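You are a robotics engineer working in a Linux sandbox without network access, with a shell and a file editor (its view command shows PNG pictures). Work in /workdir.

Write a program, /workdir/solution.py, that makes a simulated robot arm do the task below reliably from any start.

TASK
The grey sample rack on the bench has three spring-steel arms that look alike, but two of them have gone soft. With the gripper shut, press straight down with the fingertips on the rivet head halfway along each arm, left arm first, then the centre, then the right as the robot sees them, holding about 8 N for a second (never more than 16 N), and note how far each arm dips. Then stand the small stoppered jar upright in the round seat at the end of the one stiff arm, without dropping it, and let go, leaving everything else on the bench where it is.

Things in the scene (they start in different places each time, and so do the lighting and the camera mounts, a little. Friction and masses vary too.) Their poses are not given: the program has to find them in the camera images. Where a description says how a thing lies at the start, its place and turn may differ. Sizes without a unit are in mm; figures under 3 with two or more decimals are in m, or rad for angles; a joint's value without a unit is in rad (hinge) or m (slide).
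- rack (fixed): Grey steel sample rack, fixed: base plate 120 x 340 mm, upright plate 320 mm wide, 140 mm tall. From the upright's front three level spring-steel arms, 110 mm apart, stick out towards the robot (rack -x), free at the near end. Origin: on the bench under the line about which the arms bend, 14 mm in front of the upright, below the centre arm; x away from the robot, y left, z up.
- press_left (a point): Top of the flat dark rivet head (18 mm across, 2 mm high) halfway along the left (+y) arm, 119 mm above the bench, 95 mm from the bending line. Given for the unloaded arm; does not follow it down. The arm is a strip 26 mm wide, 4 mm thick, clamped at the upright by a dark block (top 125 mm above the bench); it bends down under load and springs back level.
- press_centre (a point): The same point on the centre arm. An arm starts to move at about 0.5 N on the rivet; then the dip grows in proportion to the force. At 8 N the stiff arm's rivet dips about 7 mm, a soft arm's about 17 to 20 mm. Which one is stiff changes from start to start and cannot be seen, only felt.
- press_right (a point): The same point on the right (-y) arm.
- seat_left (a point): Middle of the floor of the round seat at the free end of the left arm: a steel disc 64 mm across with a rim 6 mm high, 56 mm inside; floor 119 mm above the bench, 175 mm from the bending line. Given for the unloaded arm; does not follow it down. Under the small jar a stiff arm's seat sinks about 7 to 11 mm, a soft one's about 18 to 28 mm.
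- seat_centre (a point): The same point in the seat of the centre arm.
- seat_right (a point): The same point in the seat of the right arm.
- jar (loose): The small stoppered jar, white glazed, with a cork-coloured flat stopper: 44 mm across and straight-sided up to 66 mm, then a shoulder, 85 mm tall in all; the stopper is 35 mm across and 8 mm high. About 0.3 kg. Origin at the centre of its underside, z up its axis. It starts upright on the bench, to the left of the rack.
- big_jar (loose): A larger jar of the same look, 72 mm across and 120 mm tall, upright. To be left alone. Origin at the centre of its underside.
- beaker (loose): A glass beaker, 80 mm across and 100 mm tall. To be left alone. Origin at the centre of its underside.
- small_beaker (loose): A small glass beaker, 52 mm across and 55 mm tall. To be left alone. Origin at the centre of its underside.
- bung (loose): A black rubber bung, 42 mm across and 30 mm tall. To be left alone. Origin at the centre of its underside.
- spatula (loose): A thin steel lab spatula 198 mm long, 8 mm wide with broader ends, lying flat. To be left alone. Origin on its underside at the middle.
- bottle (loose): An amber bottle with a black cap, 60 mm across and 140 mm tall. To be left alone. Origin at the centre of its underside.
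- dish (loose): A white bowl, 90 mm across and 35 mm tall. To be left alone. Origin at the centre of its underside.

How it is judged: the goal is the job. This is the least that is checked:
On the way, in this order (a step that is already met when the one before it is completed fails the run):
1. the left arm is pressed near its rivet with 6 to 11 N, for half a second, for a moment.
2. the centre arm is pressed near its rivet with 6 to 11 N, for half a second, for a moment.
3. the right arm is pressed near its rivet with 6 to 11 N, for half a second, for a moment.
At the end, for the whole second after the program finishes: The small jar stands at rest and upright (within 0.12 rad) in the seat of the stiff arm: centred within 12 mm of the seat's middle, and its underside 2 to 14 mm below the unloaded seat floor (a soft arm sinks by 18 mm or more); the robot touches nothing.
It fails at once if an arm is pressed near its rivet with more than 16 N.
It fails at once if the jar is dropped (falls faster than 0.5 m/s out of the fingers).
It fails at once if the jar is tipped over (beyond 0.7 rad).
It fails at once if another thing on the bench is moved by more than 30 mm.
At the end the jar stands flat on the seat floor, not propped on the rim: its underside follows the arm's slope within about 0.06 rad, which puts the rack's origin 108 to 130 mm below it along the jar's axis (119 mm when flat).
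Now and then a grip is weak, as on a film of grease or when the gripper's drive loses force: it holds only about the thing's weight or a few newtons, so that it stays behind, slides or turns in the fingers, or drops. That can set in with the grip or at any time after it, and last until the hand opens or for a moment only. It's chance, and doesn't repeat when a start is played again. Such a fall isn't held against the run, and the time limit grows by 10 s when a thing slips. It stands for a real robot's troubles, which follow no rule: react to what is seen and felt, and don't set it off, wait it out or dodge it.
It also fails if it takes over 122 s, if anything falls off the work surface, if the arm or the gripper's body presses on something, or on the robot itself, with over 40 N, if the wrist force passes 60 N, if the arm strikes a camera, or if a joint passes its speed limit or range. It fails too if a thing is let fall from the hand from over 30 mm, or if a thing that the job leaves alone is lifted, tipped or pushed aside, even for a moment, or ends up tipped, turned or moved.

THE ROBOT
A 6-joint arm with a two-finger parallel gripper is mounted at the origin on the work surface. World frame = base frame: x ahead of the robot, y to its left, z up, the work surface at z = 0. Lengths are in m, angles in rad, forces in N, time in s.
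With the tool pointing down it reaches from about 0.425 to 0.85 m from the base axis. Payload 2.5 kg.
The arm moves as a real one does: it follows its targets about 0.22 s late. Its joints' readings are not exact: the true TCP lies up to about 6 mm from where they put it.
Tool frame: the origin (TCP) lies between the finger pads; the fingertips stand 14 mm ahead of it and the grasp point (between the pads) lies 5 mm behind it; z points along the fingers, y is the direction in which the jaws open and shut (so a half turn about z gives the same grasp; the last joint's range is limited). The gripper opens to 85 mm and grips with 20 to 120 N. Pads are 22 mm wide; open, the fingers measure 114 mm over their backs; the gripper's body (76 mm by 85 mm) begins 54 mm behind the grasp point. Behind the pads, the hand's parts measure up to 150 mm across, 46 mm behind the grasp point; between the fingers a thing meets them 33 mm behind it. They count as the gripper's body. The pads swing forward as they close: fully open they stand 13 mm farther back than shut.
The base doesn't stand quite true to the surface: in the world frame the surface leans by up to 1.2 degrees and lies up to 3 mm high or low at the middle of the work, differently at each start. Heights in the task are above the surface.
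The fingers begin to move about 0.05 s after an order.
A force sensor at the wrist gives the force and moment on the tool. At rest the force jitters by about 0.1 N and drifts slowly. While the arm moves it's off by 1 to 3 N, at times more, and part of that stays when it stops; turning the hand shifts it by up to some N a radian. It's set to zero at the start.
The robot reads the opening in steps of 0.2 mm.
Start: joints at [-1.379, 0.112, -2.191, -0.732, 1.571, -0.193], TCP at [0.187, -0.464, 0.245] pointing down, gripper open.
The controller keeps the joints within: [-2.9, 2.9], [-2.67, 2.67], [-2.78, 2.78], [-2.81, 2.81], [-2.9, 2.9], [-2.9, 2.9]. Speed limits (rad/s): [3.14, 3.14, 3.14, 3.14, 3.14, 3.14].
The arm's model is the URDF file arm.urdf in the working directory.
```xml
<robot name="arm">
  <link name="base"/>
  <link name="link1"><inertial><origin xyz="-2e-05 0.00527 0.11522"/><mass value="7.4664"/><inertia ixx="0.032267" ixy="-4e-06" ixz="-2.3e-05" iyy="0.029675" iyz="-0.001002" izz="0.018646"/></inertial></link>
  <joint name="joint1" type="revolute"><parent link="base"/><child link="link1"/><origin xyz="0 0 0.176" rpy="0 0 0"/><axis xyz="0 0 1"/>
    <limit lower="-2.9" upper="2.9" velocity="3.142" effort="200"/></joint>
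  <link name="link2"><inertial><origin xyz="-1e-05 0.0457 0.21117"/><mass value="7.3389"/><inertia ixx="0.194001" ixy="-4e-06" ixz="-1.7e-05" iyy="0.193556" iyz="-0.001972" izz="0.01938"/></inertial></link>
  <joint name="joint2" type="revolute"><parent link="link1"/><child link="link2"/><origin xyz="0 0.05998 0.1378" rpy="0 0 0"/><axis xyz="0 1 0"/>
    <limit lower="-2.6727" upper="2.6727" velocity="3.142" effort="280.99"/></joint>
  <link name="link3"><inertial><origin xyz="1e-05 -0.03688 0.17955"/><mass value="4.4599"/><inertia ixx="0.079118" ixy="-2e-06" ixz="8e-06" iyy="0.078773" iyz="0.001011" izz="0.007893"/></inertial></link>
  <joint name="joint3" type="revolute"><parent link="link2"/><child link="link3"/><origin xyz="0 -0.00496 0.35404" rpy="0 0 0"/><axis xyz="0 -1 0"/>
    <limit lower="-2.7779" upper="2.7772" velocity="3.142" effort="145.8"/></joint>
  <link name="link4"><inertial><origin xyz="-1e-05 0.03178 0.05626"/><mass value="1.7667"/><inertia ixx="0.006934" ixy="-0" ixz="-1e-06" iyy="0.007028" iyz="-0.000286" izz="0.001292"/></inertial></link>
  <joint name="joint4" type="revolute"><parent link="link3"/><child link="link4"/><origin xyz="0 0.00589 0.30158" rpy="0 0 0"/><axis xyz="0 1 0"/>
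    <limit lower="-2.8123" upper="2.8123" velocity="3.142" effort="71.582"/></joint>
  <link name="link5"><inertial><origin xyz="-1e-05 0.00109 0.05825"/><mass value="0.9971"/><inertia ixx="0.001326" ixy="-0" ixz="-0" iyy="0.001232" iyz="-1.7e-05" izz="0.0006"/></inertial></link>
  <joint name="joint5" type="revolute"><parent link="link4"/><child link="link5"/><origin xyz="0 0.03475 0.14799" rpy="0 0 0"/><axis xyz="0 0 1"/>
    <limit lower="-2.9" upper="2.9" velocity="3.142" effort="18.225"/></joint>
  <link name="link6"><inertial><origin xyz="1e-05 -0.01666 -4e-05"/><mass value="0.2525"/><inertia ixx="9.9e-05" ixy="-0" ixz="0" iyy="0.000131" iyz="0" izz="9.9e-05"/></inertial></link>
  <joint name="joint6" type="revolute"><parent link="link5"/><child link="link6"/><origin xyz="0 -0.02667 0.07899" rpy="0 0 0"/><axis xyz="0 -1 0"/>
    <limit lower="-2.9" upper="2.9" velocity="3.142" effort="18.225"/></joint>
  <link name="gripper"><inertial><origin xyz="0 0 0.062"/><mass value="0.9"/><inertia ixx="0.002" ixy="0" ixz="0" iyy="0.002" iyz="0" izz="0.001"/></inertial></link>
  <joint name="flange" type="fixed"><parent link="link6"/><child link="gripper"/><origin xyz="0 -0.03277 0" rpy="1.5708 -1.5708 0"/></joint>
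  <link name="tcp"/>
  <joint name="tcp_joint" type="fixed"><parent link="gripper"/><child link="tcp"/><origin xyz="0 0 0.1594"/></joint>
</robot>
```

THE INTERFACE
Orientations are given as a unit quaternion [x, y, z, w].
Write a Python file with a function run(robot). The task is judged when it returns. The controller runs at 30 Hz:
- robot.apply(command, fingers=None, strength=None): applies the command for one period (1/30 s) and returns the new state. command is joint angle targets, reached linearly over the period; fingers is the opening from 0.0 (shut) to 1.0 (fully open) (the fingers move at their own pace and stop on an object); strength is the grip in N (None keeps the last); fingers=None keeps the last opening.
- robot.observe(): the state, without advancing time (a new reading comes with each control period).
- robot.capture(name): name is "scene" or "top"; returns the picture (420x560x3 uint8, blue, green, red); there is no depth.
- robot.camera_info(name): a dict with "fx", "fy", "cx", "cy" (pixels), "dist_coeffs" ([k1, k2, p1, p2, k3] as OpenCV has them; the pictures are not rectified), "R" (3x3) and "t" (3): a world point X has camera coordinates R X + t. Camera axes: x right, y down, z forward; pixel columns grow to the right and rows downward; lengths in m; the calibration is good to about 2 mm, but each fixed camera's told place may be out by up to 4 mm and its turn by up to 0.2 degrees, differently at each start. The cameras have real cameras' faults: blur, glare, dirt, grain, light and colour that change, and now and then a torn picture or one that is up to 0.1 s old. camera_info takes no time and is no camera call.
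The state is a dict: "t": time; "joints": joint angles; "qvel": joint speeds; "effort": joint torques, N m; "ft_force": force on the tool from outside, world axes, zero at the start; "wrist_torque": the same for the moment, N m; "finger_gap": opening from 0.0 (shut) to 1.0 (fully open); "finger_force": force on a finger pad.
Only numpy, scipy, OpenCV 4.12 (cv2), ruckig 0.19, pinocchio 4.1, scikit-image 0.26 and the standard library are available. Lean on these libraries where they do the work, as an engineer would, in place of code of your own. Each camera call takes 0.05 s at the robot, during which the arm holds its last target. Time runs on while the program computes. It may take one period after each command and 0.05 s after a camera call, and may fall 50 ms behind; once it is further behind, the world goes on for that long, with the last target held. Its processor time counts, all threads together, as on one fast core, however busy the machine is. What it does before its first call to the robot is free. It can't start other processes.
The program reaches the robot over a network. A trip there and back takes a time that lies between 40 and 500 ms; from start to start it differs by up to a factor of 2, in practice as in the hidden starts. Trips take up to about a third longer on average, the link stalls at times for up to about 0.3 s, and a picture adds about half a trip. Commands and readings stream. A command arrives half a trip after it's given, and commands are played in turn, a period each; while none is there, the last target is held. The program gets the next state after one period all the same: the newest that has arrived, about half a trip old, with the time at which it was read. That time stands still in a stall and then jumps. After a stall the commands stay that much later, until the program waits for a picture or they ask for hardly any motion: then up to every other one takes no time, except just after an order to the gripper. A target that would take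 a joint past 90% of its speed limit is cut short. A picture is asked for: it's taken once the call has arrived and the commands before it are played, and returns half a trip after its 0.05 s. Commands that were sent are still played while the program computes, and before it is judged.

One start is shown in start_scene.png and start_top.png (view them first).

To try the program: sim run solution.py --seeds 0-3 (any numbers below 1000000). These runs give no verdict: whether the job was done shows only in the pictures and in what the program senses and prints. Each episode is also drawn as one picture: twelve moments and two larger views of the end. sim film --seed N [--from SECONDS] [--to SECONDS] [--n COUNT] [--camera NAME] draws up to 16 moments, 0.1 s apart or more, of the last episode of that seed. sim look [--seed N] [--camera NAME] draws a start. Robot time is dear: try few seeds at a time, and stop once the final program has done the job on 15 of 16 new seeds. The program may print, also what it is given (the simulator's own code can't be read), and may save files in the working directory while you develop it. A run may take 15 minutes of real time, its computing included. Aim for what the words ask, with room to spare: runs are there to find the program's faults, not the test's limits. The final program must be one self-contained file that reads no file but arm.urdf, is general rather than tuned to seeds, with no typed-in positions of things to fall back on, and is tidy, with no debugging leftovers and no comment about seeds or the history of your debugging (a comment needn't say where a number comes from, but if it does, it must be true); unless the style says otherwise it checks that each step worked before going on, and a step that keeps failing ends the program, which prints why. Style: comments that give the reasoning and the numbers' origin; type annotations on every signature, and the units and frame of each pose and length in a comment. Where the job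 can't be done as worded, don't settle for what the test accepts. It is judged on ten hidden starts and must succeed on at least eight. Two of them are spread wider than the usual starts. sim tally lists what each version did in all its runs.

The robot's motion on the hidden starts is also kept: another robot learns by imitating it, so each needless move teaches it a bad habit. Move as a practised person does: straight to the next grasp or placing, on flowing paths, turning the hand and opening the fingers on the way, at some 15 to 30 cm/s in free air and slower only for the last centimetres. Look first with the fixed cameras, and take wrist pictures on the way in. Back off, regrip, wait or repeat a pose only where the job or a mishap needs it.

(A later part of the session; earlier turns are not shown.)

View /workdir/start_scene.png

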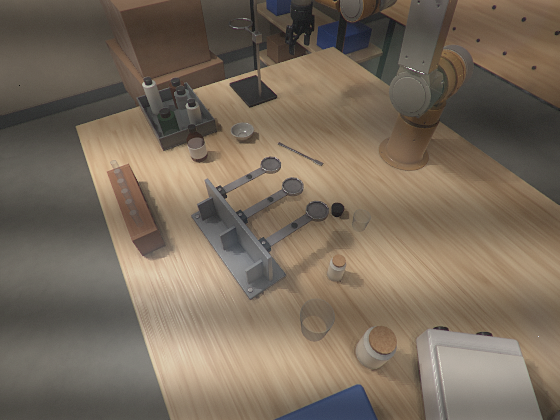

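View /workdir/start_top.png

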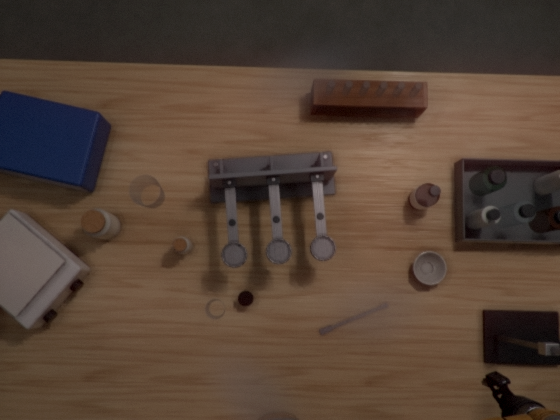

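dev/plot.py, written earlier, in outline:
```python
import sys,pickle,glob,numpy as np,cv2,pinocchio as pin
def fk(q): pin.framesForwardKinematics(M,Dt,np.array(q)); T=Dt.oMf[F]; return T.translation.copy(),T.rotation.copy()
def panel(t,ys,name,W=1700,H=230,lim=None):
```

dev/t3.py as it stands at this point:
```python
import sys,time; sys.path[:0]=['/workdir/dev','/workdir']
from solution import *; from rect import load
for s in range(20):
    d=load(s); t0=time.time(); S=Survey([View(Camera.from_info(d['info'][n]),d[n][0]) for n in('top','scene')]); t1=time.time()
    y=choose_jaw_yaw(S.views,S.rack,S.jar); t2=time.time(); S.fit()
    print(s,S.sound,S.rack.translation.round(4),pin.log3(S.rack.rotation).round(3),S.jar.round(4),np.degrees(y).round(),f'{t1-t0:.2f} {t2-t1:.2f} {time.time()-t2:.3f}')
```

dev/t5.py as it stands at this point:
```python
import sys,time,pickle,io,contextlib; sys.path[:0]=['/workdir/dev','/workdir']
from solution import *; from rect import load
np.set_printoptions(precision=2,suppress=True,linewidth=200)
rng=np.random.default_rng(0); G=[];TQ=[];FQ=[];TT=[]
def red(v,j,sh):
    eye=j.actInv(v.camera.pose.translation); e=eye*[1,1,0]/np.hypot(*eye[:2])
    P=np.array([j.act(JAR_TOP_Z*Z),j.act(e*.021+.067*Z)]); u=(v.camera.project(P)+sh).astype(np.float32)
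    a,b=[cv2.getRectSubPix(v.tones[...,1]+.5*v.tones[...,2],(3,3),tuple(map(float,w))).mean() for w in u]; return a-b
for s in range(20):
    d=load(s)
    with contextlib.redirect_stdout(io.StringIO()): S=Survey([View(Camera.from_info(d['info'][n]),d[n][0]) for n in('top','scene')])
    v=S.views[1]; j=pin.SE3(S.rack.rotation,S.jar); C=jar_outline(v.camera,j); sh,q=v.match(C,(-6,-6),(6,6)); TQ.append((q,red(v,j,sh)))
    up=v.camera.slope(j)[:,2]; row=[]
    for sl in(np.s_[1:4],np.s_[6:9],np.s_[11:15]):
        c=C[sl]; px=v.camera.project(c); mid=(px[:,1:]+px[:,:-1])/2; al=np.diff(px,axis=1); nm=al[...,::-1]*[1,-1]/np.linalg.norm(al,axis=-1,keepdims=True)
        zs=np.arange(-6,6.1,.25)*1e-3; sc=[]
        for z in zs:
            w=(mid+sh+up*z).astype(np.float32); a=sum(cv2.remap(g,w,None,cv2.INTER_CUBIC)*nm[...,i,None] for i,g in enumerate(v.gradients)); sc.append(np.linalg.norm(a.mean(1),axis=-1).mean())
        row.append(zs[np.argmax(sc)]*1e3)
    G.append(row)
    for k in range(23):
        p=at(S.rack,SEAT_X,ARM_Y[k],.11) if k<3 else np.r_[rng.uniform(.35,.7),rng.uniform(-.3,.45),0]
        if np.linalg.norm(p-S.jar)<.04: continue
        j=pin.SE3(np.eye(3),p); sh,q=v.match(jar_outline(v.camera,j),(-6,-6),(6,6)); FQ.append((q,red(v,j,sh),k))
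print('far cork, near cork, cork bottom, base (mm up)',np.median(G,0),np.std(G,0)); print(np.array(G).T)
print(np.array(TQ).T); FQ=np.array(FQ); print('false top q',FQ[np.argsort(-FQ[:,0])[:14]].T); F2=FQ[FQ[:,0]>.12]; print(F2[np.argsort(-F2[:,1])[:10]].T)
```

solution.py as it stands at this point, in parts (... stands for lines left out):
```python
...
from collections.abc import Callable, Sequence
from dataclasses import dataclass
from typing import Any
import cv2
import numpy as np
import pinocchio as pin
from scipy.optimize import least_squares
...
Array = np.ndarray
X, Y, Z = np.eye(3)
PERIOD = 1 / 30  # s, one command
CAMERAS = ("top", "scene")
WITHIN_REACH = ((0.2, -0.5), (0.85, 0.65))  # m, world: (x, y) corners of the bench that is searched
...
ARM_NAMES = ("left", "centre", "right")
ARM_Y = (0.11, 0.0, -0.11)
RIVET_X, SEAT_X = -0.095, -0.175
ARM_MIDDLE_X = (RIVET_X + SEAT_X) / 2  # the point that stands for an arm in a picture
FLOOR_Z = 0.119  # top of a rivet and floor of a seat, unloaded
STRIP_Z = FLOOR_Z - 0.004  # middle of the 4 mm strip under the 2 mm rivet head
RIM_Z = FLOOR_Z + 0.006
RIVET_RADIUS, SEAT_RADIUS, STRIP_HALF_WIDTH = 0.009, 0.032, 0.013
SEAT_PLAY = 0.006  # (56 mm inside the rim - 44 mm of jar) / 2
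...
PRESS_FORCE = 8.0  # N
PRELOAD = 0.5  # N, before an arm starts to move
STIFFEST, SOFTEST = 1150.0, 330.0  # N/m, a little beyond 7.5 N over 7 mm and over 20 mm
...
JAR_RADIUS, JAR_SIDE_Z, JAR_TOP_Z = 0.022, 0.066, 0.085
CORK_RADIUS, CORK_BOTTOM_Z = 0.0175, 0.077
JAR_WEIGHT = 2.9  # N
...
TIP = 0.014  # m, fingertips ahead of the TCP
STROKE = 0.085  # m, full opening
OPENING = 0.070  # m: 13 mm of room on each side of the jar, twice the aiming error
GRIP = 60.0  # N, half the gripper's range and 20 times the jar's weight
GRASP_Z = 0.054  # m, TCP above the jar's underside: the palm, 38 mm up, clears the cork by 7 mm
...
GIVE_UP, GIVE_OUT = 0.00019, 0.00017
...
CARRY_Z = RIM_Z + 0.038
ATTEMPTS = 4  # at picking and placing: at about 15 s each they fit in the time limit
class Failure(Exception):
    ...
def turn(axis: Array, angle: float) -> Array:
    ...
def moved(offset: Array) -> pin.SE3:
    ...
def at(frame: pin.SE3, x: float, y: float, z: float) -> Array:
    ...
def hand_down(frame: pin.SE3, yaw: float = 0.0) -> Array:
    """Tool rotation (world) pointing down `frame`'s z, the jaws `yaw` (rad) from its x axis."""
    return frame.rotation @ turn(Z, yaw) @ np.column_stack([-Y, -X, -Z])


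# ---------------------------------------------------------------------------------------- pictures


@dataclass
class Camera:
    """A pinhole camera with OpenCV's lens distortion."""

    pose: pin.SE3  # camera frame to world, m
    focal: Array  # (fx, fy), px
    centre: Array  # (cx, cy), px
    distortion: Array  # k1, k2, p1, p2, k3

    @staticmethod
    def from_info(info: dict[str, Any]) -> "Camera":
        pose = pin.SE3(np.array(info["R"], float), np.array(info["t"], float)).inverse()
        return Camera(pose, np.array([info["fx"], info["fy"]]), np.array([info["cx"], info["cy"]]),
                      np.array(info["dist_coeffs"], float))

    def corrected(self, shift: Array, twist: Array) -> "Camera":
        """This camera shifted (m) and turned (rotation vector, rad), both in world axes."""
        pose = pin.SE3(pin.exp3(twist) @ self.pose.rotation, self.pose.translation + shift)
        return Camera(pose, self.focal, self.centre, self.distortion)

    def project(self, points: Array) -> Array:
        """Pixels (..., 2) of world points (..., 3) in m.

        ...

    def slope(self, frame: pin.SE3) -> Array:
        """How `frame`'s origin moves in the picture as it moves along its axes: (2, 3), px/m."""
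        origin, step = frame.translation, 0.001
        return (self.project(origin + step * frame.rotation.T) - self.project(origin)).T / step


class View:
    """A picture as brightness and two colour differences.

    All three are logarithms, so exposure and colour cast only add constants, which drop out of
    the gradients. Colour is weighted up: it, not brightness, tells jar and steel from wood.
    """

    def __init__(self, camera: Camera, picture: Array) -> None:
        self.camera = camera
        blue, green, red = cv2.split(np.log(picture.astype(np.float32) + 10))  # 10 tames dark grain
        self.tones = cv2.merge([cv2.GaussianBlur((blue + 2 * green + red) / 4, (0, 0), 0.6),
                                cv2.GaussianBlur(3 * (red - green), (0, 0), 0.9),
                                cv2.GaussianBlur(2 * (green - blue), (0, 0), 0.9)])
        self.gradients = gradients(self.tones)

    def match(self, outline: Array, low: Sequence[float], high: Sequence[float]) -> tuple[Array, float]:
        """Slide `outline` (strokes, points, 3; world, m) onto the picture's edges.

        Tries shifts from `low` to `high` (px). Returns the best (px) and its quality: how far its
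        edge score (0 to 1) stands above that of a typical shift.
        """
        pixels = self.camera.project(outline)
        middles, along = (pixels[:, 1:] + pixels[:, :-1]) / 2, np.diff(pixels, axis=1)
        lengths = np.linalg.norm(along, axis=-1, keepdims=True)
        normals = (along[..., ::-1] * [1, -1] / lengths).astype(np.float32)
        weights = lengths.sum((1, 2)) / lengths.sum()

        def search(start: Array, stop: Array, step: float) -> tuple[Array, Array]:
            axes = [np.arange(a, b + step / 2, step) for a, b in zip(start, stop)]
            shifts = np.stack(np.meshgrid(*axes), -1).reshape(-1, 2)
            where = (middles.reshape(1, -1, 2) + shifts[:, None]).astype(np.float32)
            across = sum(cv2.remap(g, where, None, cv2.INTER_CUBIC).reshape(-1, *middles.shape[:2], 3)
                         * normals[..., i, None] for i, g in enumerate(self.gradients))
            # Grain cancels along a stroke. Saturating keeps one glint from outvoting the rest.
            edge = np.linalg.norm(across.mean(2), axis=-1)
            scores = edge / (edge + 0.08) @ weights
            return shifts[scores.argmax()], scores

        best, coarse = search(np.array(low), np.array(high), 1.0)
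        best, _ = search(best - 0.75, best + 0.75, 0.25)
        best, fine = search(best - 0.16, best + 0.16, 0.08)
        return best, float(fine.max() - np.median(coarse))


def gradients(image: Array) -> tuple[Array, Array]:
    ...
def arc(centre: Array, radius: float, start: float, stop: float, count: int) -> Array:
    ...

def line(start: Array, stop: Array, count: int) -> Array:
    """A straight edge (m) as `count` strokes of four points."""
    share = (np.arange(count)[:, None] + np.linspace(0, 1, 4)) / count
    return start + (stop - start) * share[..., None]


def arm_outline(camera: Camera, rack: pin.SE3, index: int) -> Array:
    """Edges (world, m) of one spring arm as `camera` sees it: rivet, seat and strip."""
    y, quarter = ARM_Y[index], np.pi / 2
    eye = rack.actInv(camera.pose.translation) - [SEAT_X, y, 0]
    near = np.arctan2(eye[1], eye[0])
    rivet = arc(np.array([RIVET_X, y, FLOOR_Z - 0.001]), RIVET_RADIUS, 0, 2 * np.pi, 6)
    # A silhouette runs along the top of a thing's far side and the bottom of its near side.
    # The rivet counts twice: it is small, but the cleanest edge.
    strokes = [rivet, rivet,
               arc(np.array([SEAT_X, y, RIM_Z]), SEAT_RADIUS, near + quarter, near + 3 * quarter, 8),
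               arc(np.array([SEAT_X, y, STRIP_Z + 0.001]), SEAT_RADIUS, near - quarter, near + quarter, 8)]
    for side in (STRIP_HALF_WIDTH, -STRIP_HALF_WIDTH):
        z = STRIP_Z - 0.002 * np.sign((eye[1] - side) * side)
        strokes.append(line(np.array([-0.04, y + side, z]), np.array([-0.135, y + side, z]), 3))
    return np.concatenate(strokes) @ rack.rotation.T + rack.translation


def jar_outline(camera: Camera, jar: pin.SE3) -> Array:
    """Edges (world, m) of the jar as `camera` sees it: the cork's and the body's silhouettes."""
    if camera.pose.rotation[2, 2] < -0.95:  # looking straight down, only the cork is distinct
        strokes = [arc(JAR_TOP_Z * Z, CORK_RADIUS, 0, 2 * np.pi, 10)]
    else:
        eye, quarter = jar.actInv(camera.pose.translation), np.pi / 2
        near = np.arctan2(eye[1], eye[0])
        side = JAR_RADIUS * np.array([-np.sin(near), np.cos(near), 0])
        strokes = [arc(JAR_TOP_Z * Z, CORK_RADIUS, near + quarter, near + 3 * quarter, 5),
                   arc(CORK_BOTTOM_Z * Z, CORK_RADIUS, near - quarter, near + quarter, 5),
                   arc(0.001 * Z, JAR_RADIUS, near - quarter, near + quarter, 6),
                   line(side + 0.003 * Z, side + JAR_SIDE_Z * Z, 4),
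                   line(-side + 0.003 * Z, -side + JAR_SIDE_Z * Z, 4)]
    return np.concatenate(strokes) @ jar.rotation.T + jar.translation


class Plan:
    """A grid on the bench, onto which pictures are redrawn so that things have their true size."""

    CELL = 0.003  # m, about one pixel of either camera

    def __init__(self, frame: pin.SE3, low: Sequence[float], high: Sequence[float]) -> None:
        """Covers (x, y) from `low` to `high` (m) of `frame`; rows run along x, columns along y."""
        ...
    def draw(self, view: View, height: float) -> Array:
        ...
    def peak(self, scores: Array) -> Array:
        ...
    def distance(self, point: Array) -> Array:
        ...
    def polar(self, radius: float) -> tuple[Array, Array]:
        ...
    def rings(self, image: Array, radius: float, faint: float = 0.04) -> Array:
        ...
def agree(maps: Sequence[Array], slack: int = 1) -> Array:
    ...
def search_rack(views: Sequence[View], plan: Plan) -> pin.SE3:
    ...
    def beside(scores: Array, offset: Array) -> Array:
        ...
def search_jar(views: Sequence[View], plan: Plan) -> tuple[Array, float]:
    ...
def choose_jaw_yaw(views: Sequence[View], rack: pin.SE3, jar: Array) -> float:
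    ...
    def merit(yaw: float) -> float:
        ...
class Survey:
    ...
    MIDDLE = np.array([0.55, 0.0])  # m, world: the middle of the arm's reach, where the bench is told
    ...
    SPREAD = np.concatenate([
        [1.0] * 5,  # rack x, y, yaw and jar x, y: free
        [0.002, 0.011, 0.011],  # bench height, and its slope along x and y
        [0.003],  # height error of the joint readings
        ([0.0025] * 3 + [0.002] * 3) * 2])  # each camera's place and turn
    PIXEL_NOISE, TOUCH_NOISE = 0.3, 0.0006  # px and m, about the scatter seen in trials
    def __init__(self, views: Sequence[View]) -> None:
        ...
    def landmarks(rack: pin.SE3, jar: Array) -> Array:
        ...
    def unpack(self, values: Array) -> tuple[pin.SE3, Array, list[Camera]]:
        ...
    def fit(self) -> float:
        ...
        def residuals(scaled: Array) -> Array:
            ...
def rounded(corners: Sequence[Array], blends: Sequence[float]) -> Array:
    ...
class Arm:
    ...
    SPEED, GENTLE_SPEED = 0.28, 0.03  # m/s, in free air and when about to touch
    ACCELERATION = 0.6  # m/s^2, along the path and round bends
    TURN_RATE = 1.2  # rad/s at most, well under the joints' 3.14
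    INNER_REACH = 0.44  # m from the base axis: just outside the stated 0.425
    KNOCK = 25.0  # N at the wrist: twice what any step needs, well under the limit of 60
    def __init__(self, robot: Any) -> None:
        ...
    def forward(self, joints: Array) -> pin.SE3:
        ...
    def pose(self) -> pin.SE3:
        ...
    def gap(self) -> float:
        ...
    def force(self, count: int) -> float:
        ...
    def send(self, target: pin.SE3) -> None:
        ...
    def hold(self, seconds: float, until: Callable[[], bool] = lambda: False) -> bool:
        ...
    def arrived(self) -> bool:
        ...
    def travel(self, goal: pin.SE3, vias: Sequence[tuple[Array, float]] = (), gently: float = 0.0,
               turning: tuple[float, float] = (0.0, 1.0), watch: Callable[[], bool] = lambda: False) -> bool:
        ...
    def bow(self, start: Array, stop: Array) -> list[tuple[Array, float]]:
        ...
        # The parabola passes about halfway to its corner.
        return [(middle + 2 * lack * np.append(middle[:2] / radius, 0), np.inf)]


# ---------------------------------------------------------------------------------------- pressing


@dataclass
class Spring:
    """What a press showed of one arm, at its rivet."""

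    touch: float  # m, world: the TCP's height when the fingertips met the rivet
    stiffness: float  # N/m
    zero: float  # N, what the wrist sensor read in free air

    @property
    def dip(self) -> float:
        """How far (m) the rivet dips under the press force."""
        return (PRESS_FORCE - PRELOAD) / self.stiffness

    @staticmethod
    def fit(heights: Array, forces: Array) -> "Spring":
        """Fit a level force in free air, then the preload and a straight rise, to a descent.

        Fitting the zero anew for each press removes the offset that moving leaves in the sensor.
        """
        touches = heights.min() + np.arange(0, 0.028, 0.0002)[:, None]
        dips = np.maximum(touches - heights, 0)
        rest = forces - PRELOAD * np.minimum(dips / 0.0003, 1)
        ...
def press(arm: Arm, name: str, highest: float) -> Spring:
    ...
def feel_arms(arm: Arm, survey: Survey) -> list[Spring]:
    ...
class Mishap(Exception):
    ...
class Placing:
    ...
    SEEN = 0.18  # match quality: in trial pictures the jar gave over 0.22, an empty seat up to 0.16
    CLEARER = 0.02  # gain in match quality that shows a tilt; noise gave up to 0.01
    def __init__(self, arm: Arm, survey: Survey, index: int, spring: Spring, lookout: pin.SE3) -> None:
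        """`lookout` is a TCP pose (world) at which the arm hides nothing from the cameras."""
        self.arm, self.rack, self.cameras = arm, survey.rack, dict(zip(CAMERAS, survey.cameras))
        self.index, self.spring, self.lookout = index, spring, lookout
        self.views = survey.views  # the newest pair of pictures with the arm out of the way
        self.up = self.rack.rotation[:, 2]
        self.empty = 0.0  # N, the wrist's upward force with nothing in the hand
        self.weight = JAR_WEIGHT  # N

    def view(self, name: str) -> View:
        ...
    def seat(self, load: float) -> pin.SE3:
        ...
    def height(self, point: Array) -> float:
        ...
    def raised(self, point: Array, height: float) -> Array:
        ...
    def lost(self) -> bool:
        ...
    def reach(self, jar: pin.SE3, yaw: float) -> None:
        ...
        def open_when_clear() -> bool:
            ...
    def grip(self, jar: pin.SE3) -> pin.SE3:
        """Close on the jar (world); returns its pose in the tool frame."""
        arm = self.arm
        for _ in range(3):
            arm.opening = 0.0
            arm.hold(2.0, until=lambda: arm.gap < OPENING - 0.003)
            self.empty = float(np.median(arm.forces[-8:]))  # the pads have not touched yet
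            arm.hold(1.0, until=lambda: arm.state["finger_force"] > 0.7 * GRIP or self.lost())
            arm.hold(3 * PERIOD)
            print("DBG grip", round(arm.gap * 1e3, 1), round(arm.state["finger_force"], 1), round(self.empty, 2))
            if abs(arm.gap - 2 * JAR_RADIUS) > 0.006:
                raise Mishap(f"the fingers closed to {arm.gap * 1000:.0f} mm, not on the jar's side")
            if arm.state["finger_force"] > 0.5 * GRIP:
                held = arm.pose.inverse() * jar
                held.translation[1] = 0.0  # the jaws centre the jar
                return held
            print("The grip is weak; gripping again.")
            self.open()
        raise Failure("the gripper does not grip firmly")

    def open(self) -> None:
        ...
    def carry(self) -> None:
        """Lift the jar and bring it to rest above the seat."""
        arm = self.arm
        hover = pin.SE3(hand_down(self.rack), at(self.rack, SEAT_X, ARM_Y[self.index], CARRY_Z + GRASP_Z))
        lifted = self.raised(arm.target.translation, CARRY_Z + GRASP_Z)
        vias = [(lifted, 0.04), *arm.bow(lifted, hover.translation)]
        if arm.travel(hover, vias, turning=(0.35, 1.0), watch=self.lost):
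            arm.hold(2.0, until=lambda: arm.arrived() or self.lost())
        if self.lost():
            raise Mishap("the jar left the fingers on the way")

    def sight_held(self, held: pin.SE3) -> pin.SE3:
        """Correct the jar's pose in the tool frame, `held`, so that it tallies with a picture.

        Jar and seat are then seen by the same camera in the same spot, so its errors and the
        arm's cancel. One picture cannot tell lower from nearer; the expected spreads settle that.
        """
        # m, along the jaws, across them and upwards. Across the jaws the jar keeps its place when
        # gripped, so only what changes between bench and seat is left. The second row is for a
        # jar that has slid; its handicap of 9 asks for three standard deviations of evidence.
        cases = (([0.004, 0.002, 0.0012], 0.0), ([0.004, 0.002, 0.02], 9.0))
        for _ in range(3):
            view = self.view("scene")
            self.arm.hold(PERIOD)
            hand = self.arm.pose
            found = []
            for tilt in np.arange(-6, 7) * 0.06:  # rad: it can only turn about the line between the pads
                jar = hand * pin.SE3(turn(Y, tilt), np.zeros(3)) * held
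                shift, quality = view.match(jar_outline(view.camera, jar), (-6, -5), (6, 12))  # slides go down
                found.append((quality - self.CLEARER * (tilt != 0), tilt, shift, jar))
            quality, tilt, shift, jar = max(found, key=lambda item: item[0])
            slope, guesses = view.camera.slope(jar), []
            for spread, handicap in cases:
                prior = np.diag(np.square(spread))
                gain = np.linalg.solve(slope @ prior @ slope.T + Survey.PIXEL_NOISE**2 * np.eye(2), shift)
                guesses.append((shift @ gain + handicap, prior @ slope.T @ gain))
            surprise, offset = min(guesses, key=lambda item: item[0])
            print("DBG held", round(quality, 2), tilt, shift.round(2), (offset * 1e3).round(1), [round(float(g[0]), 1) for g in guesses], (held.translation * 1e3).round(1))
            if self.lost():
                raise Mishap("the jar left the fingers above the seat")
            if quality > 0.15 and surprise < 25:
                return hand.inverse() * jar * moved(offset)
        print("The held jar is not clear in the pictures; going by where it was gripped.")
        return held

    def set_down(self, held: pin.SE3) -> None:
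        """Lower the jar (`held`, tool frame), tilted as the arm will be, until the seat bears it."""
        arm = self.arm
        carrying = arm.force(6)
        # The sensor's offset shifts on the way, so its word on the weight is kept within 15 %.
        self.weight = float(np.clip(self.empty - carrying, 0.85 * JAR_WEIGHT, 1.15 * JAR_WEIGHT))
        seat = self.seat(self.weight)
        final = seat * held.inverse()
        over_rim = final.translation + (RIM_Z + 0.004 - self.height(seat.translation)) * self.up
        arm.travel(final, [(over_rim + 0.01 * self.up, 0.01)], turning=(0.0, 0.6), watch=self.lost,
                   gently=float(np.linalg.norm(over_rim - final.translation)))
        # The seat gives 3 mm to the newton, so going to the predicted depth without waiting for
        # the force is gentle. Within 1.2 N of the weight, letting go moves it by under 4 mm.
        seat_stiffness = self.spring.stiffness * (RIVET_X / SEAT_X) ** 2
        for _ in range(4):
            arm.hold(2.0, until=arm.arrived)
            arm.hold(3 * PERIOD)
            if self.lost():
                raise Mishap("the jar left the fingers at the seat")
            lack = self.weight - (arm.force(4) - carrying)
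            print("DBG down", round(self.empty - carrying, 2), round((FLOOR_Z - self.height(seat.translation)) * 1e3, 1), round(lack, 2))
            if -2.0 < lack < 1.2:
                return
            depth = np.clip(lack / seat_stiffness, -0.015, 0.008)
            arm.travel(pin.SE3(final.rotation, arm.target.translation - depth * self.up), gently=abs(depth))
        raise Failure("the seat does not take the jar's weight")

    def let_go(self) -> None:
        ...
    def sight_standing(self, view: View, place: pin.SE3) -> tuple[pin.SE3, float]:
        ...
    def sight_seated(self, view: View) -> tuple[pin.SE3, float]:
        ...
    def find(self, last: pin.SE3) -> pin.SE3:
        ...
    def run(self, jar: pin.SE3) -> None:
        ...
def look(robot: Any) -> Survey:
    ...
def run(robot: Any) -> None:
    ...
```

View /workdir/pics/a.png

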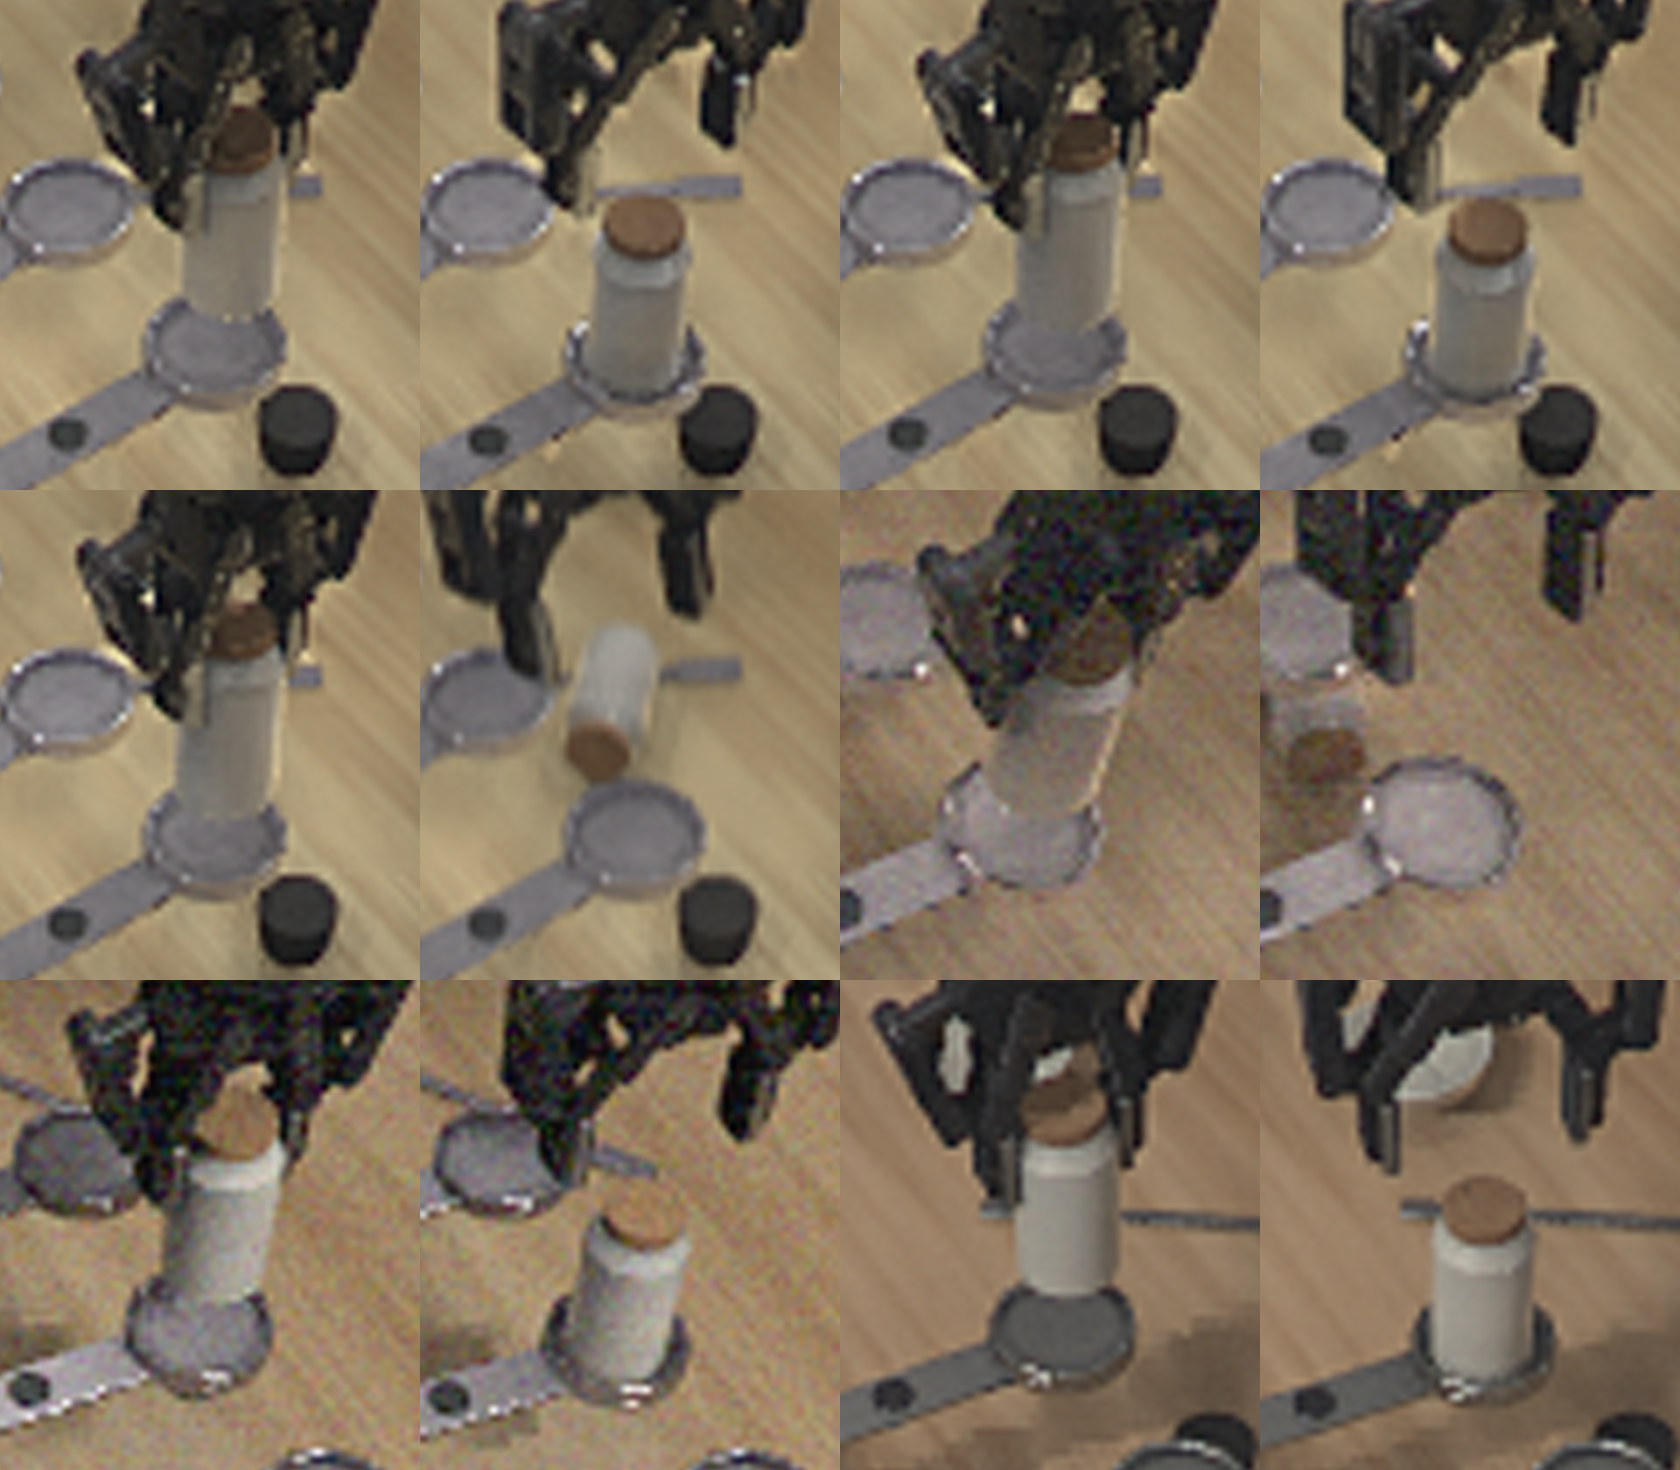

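```bash
cd /workdir; cat > dev/t8.py <<'E'
import sys,time,pickle; sys.path[:0]=['/workdir/dev','/workdir']
from solution import *; from plot import fk,panel
T=[]
for s in map(int,sys.argv[1:]):
    d=pickle.load(open(f'data/e{s}.pkl','rb')); L=d['log']; rack,jar,cp=d['notes']['survey']; k=d['notes']['stiff']; K=d['notes']['springs'][k]['stiffness']*(95/175)**2
    z=np.array([rack.actInv(fk(l[2]['joints'])[0])[2] for l in L]); F=np.array([l[2]['ft_force'][2] for l in L]); gap=np.array([l[2]['finger_gap']*85 for l in L]); ff=np.array([l[2]['finger_force'] for l in L])
    g=np.argmax(ff>40); i=d['pics'][2][1]; o=i+np.argmax(gap[i:]>45); hz=z[g+2]-rack.actInv(jar)[2]
    dep=.119-(z[i:o-1]-hz); f=F[i:o-1]; car=F[i-6:i+12].mean(); m=dep>.003
    emp=F[o+2:o+8].mean(); pre=np.median(F[g-12:g-5])
    off=np.mean((f[m]-car-.27)/K-dep[m])
    print(s,f'pre {pre:.2f} carrying {car:.2f} (6: {F[i-5:i+1].mean():.2f}) carry-mean {F[g+25:i].mean():.2f} after {emp:.2f} W {emp-car:.2f} early by {off*1e3:.1f} mm; K {K:.0f}')
    T.append(panel(np.arange(g-30,o+25)/30,[np.clip(F[g-30:o+25],-5,2),np.clip((z[g-30:o+25]-hz-.119)*200,-5,2)],str(s),H=220))
cv2.imwrite('pics/a.png',np.vstack(T))
E
python dev/t8.py 0 1 2 4 5 7
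```

View /workdir/pics/a.png

```text
0 pre -0.32 carrying -3.47 (6: -3.63) carry-mean -3.28 after 0.18 W 3.65 early by 1.4 mm; K 287
1 pre -0.37 carrying -3.00 (6: -3.10) carry-mean -2.78 after 0.21 W 3.21 early by 4.1 mm; K 286
2 pre 0.06 carrying -2.45 (6: -2.72) carry-mean -2.46 after 0.28 W 2.73 early by 0.4 mm; K 300
4 pre -0.40 carrying -2.47 (6: -2.47) carry-mean -2.37 after 0.16 W 2.63 early by 0.3 mm; K 287
5 pre -0.60 carrying -3.30 (6: -3.32) carry-mean -2.90 after 0.23 W 3.53 early by -0.9 mm; K 309
7 pre -0.49 carrying -2.85 (6: -2.83) carry-mean -2.84 after 0.36 W 3.21 early by -2.2 mm; K 286
```

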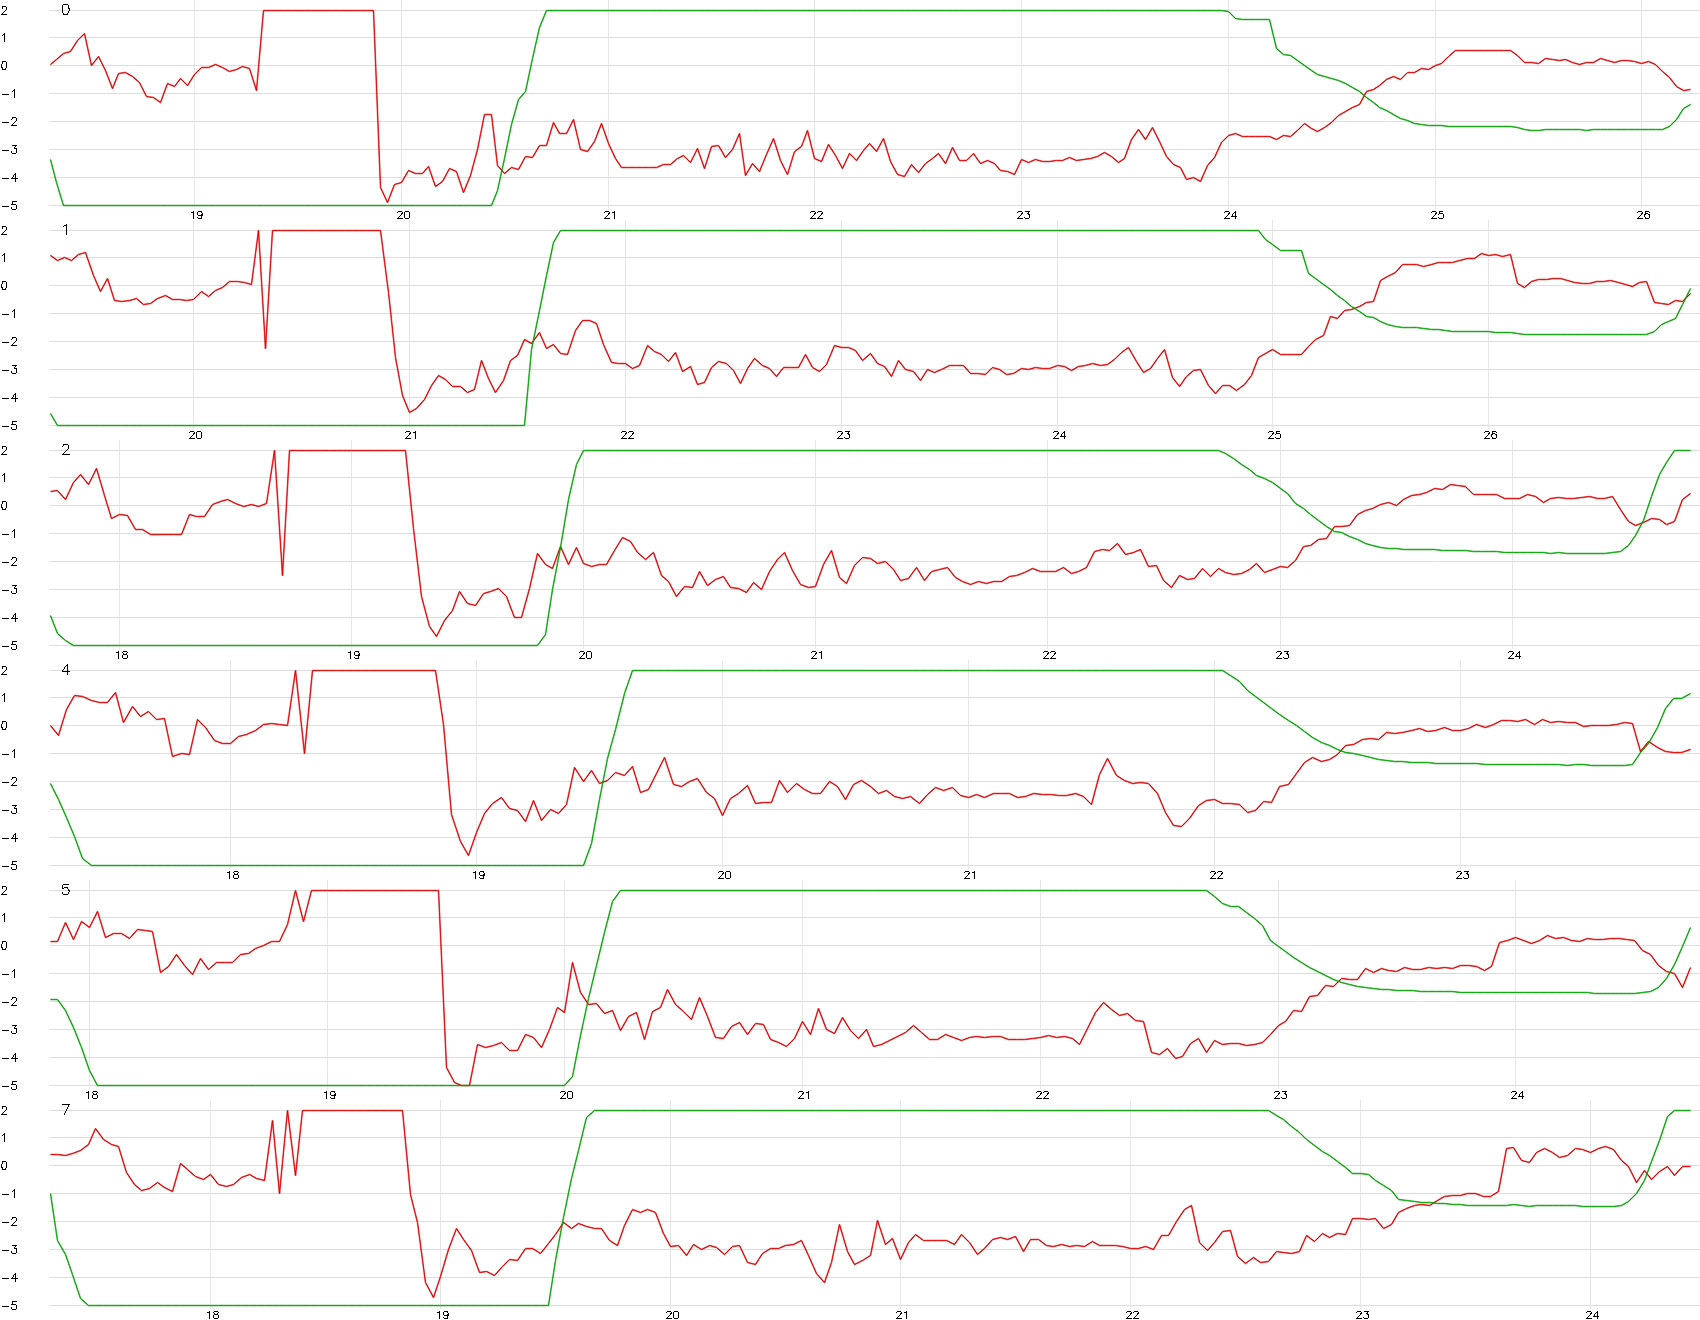

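```bash
cd /workdir; python - <<'E'
s=open('solution.py').read()
def rep(a,b):
    global s
    assert s.count(a)==1,a
    s=s.replace(a,b)
rep('''class View:
''','''@dataclass
class Outline:
    """The edges that a thing should show in a picture, as short strokes."""

    strokes: Array  # (stroke, point, 3), world, m
    changes: Array  # (stroke, 3): unit change of a View's tones inwards across it; zero if unknown

    @staticmethod
    def of(frame: pin.SE3, known: Sequence[tuple[Array, Sequence[float]]], unknown: Sequence[Array]) -> "Outline":
        """From strokes in `frame` (m), those in `known` anticlockwise and with their change of tone."""
        parts = [*((s, np.array(c) / np.linalg.norm(c)) for s, c in known), *((s, np.zeros(3)) for s in unknown)]
        strokes = np.concatenate([s for s, _ in parts]) @ frame.rotation.T + frame.translation
        return Outline(strokes, np.concatenate([np.tile(c, (len(s), 1)) for s, c in parts]))


class View:
''')
rep('''def match(self, outline: Array, low''','''def match(self, outline: Outline, low''')
rep("Slide `outline` (strokes, points, 3; world, m) onto","Slide `outline` onto")
rep("pixels = self.camera.project(outline)","pixels = self.camera.project(outline.strokes)")
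rep('''            # Grain cancels along a stroke. Saturating keeps one glint from outvoting the rest.
            edge = np.linalg.norm(across.mean(2), axis=-1)
            scores = edge / (edge + 0.08) @ weights
''','''            change = across.mean(2)  # grain cancels along a stroke
            edge = np.where(outline.changes.any(1), (change * outline.changes).sum(-1),
                            np.linalg.norm(change, axis=-1))
            scores = edge / (abs(edge) + 0.08) @ weights  # saturating, so no glint outvotes the rest
''')
rep("index: int) -> Array:\n    \"\"\"Edges (world, m) of one","index: int) -> Outline:\n    \"\"\"Edges of one")
rep("    return np.concatenate(strokes) @ rack.rotation.T + rack.translation\n","    return Outline.of(rack, [], strokes)\n")
a=s.index("def jar_outline"); b=s.index("class Plan:")
s=s[:a]+'''def jar_outline(camera: Camera, jar: pin.SE3) -> Outline:
    """Edges of the jar (world pose) as `camera` sees it.

    The body may be lighter or darker than what is behind it. But the cork is always the redder,
    and darker than the white shoulder; asking for that keeps fingers from passing for the jar.
    """
    redder, redder_and_darker = (0, 2, 1), (-2, 2, 1)
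    if camera.pose.rotation[2, 2] < -0.95:  # looking straight down, only the cork is distinct
        return Outline.of(jar, [(arc(JAR_TOP_Z * Z, CORK_RADIUS, 0, 2 * np.pi, 10), redder)], [])
    eye, quarter = jar.actInv(camera.pose.translation), np.pi / 2
    near = np.arctan2(eye[1], eye[0])
    side = JAR_RADIUS * np.array([-np.sin(near), np.cos(near), 0])
    back = arc(JAR_TOP_Z * Z, CORK_RADIUS, near + quarter, near + 3 * quarter, 5), redder
    front = arc(CORK_BOTTOM_Z * Z, CORK_RADIUS, near - 1.3, near + 1.3, 5), redder_and_darker
    body = [arc(0.001 * Z, JAR_RADIUS, near - quarter, near + quarter, 6),
            line(side + 0.003 * Z, side + JAR_SIDE_Z * Z, 4),
            line(-side + 0.003 * Z, -side + JAR_SIDE_Z * Z, 4)]
    return Outline.of(jar, [back, front, front], body)  # the cleanest edge counts twice


'''+s[b:]
rep('''        self.empty = 0.0  # N, the wrist's upward force with nothing in the hand
''','')
rep('''            arm.hold(2.0, until=lambda: arm.gap < OPENING - 0.003)
            self.empty = float(np.median(arm.forces[-8:]))  # the pads have not touched yet
            arm.hold(1.0, until''','''            arm.hold(2.0, until''')
rep(', round(self.empty, 2))',')')
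rep('''        # The sensor's offset shifts on the way, so its word on the weight is kept within 15 %.
        self.weight = float(np.clip(self.empty - carrying, 0.85 * JAR_WEIGHT, 1.15 * JAR_WEIGHT))
''','''        # The sensor's zero may have shifted since the press, so the weight is kept within 20 %.
        self.weight = float(np.clip(self.spring.zero - carrying, 0.8 * JAR_WEIGHT, 1.2 * JAR_WEIGHT))
''')
rep("round(self.empty - carrying, 2)","round(self.spring.zero - carrying, 2)")
rep('''        hover = pin.SE3(hand_down(self.rack), at(self.rack, SEAT_X, ARM_Y[self.index], CARRY_Z + GRASP_Z))
''','''        over_seat = np.array([SEAT_X, ARM_Y[self.index], CARRY_Z + GRASP_Z])  # rack frame, m
        eye = self.rack.actInv(self.cameras["scene"].pose.translation) - over_seat
        # Square to the scene camera, so that it looks between the fingers at the whole jar.
        hover = pin.SE3(hand_down(self.rack, np.arctan2(eye[1], eye[0]) - np.pi / 2), self.rack.act(over_seat))
''')
a=s.index("    def sight_held"); b=s.index("    def set_down")
s=s[:a]+'''    def sight_held(self, held: pin.SE3) -> pin.SE3:
        """Correct the jar's pose in the tool frame, `held`, so that it tallies with a picture.

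        Jar and seat are then seen by the same camera in the same spot, so its errors and the
        arm's cancel. One picture cannot tell lower from nearer; the expected spreads settle that.
        """
        # m, along the jaws, across them and upwards. Across the jaws the jar keeps its place when
        # gripped, so only the errors that change between bench and seat are left.
        firm, slid = [0.004, 0.002, 0.0017], [0.004, 0.002, 0.02]
        for _ in range(3):
            view = self.view("scene")
            self.arm.hold(PERIOD)  # for a reading as new as the picture
            if self.lost():
                raise Mishap("the jar left the fingers above the seat")
            hand = self.arm.pose
            jar = hand * held
            shift, quality = view.match(jar_outline(view.camera, jar), (-5, -3), (5, 11))  # 11 px: a 40 mm slide
            slope = view.camera.slope(jar)
            for spread in (firm, slid):
                prior = np.diag(np.square(spread))
                gain = np.linalg.solve(slope @ prior @ slope.T + Survey.PIXEL_NOISE**2 * np.eye(2), shift)
                offset = prior @ slope.T @ gain  # jar frame, m
                print("DBG held", round(quality, 2), shift.round(2), (offset * 1e3).round(1), round(shift @ gain, 1), (held.translation * 1e3).round(1))
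                # Believed if within 3.3 standard deviations; a jar never slides upwards.
                if quality > self.SEEN and shift @ gain < 11 and offset[2] < 0.004:
                    return held * moved(offset)
        print("The held jar is not clear in the pictures; going by where it was gripped.")
        return held

'''+s[b:]
rep('''        final = seat * held.inverse()
''','''        unturned = seat.rotation @ self.rack.rotation.T @ arm.target.rotation @ held.rotation  # keeps the jar's yaw
        final = pin.SE3(unturned, seat.translation) * held.inverse()
''')
rep('''            hand = self.arm.pose
            jar = hand * held
''','''            jar = self.arm.pose * held
''')
rep('''                held = arm.pose.inverse() * jar
''','''                # The jar is round, so its frame may be turned to have x along the jaws.
                held = pin.SE3(hand_down(pin.SE3.Identity()).T, arm.pose.actInv(jar.translation))
''')
open('solution.py','w').write(s)
E
sed -i 's/C\[sl\]/C.strokes[sl]/; s/np.s_\[11:15\]/np.s_[16:20]/' dev/t5.py; python dev/t5.py;python dev/t3.py | grep DBG | head -20
cat > dev/t6.py <<'E'
import sys,time,pickle,io,contextlib; sys.path[:0]=['/workdir/dev','/workdir']
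from solution import *; from plot import fk
np.set_printoptions(precision=2,suppress=True,linewidth=200)
for s,k in((0,2),(1,2),(2,2),(4,2),(4,4),(4,6),(5,2),(6,2),(7,2)):
    d=pickle.load(open(f'data/e{s}.pkl','rb')); rack,jar,cp=d['notes']['survey']; cam=Camera.from_info(d['info']['scene']); cam.pose=cp[1]
    n,i,st,im=d['pics'][k]; v=View(cam,im); p,R=fk(st['joints']); hand=pin.SE3(R,p); nominal=pin.SE3(hand_down(pin.SE3.Identity()).T,.0555*Z)
    O=jar_outline(cam,hand*nominal); print(s,v.match(O,(-5,-3),(5,11)),v.match(O,(-5,5),(5,11)),v.match(O,(-5,-10),(5,-4)))
E
python dev/t6.py
```

```text
far cork, near cork, cork bottom, base (mm up) [-1.25  0.5   0.  ] [0.63 1.57 2.59]
[[-0.75 -2.75 -2.   -1.5  -1.   -0.25 -2.5  -0.5  -1.5  -1.25 -1.   -2.   -1.25 -2.   -2.   -0.75 -1.25 -1.25 -1.   -1.5 ]
 [ 0.   -0.75  0.25  0.75  0.   -0.5  -2.5   2.    0.5   0.5   0.    0.25  2.5   1.    0.    0.75  6.    0.5   0.75  0.75]
 [-1.5   5.75  2.    0.   -2.75 -1.    6.   -0.75  0.25  1.    0.    1.    0.25  2.25  6.   -0.5  -2.75 -0.75 -2.25 -0.25]]
[[0.48 0.46 0.51 0.47 0.42 0.47 0.4  0.49 0.46 0.5  0.48 0.43 0.5  0.5  0.47 0.46 0.33 0.49 0.45 0.46]
 [0.6  0.67 0.89 0.79 0.56 0.69 0.52 0.66 0.65 0.69 0.62 0.65 0.73 0.76 0.84 0.65 0.38 0.65 0.64 0.57]]
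false top q [[ 0.33  0.32  0.31  0.3   0.29  0.28  0.28  0.28  0.28  0.27  0.27  0.26  0.26  0.26]
 [ 0.44  0.06  0.68 -0.18  0.5   0.25  0.59  0.57  0.67  0.61  0.19  0.42  0.54  0.75]
 [ 7.   15.   18.    4.   13.   21.    1.   13.   19.    5.   20.    1.   20.   13.  ]]
[[ 0.24  0.16  0.21  0.18  0.26  0.21  0.17  0.14  0.16  0.19]
 [ 0.82  0.81  0.8   0.78  0.75  0.75  0.72  0.72  0.72  0.71]
 [15.    9.    6.   20.   13.    8.   18.    2.   21.    2.  ]]
DBG survey [0.26 0.29 0.27 0.57 0.32 0.3  0.23 0.47] 1.58 0.2
DBG survey [0.26 0.27 0.29 0.5  0.4  0.3  0.31 0.45] 1.66 0.41
DBG survey [0.24 0.23 0.22 0.54 0.35 0.34 0.37 0.49] 1.62 0.23
DBG survey [0.27 0.27 0.28 0.48 0.38 0.37 0.35 0.44] 1.54 0.18
DBG survey [0.26 0.29 0.27 0.56 0.38 0.37 0.31 0.41] 1.55 0.3
DBG survey [0.27 0.28 0.27 0.48 0.35 0.33 0.31 0.48] 1.6 0.34
DBG survey [0.27 0.27 0.26 0.48 0.34 0.31 0.32 0.39] 1.37 0.38
DBG survey [0.28 0.28 0.27 0.51 0.38 0.36 0.36 0.49] 1.42 0.45
DBG survey [0.28 0.29 0.29 0.5  0.33 0.37 0.36 0.44] 1.72 0.16
DBG survey [0.26 0.27 0.27 0.46 0.37 0.36 0.34 0.47] 1.76 0.17
DBG survey [0.25 0.26 0.27 0.48 0.38 0.37 0.32 0.45] 1.64 0.29
DBG survey [0.29 0.28 0.3  0.4  0.38 0.36 0.33 0.4 ] 1.49 0.15
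DBG survey [0.28 0.28 0.29 0.49 0.38 0.36 0.37 0.48] 1.73 0.08
DBG survey [0.28 0.3  0.28 0.48 0.36 0.38 0.35 0.5 ] 1.44 0.3
DBG survey [0.28 0.28 0.28 0.47 0.28 0.27 0.32 0.45] 1.7 0.2
DBG survey [0.3  0.31 0.29 0.46 0.35 0.28 0.29 0.44] 1.7 0.51
DBG survey [0.25 0.27 0.26 0.42 0.35 0.34 0.3  0.31] 1.16 0.21
DBG survey [0.26 0.25 0.25 0.53 0.35 0.34 0.3  0.48] 1.73 0.22
DBG survey [0.28 0.28 0.26 0.52 0.37 0.36 0.38 0.42] 1.61 0.29
DBG survey [0.27 0.28 0.27 0.48 0.32 0.33 0.35 0.46] 1.53 0.24
0 (array([0.83, 0.08]), 0.4688794491823393) (array([-1.08, 11.91]), 0.1498911099325598) (array([ 0.25, -5.67]), 0.1580083029270386)
1 (array([1.83, 0.75]), 0.4370228760397668) (array([0.75, 7.17]), 0.15126787358891988) (array([ 3.17, -5.83]), 0.1428172919639184)
2 (array([0.58, 0.58]), 0.5157384576256634) (array([0.34, 6.25]), 0.08146777202469851) (array([ -4.5 , -10.67]), 0.1960203684475198)
4 (array([1.84, 0.17]), 0.40364916363135706) (array([-0.17, 11.91]), 0.1209548240515283) (array([ 0.5 , -4.58]), 0.11464375535630328)
4 (array([1.75, 0.58]), 0.38161757672677876) (array([-0.25, 11.83]), 0.12978478981749283) (array([ 0.92, -3.67]), 0.18284700872187248)
4 (array([1.67, 0.42]), 0.36064018489611793) (array([-0.25, 11.83]), 0.1385668608154013) (array([ 0.33, -4.5 ]), 0.13305101000741276)
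5 (array([0.34, 0.5 ]), 0.46966954860967025) (array([-4.75, 10.5 ]), 0.1465308542832808) (array([-0.91, -5.92]), 0.131462569480009)
6 (array([0.67, 0.75]), 0.3137962342612611) (array([-2.84,  9.92]), 0.12755937782741933) (array([ 4.75, -8.34]), 0.2060900365798101)
7 (array([ 1.17, -0.33]), 0.5180282189260659) (array([-2.92,  7.08]), 0.0920624835827886) (array([ 0.42, -5.92]), 0.19759345758451147)
```

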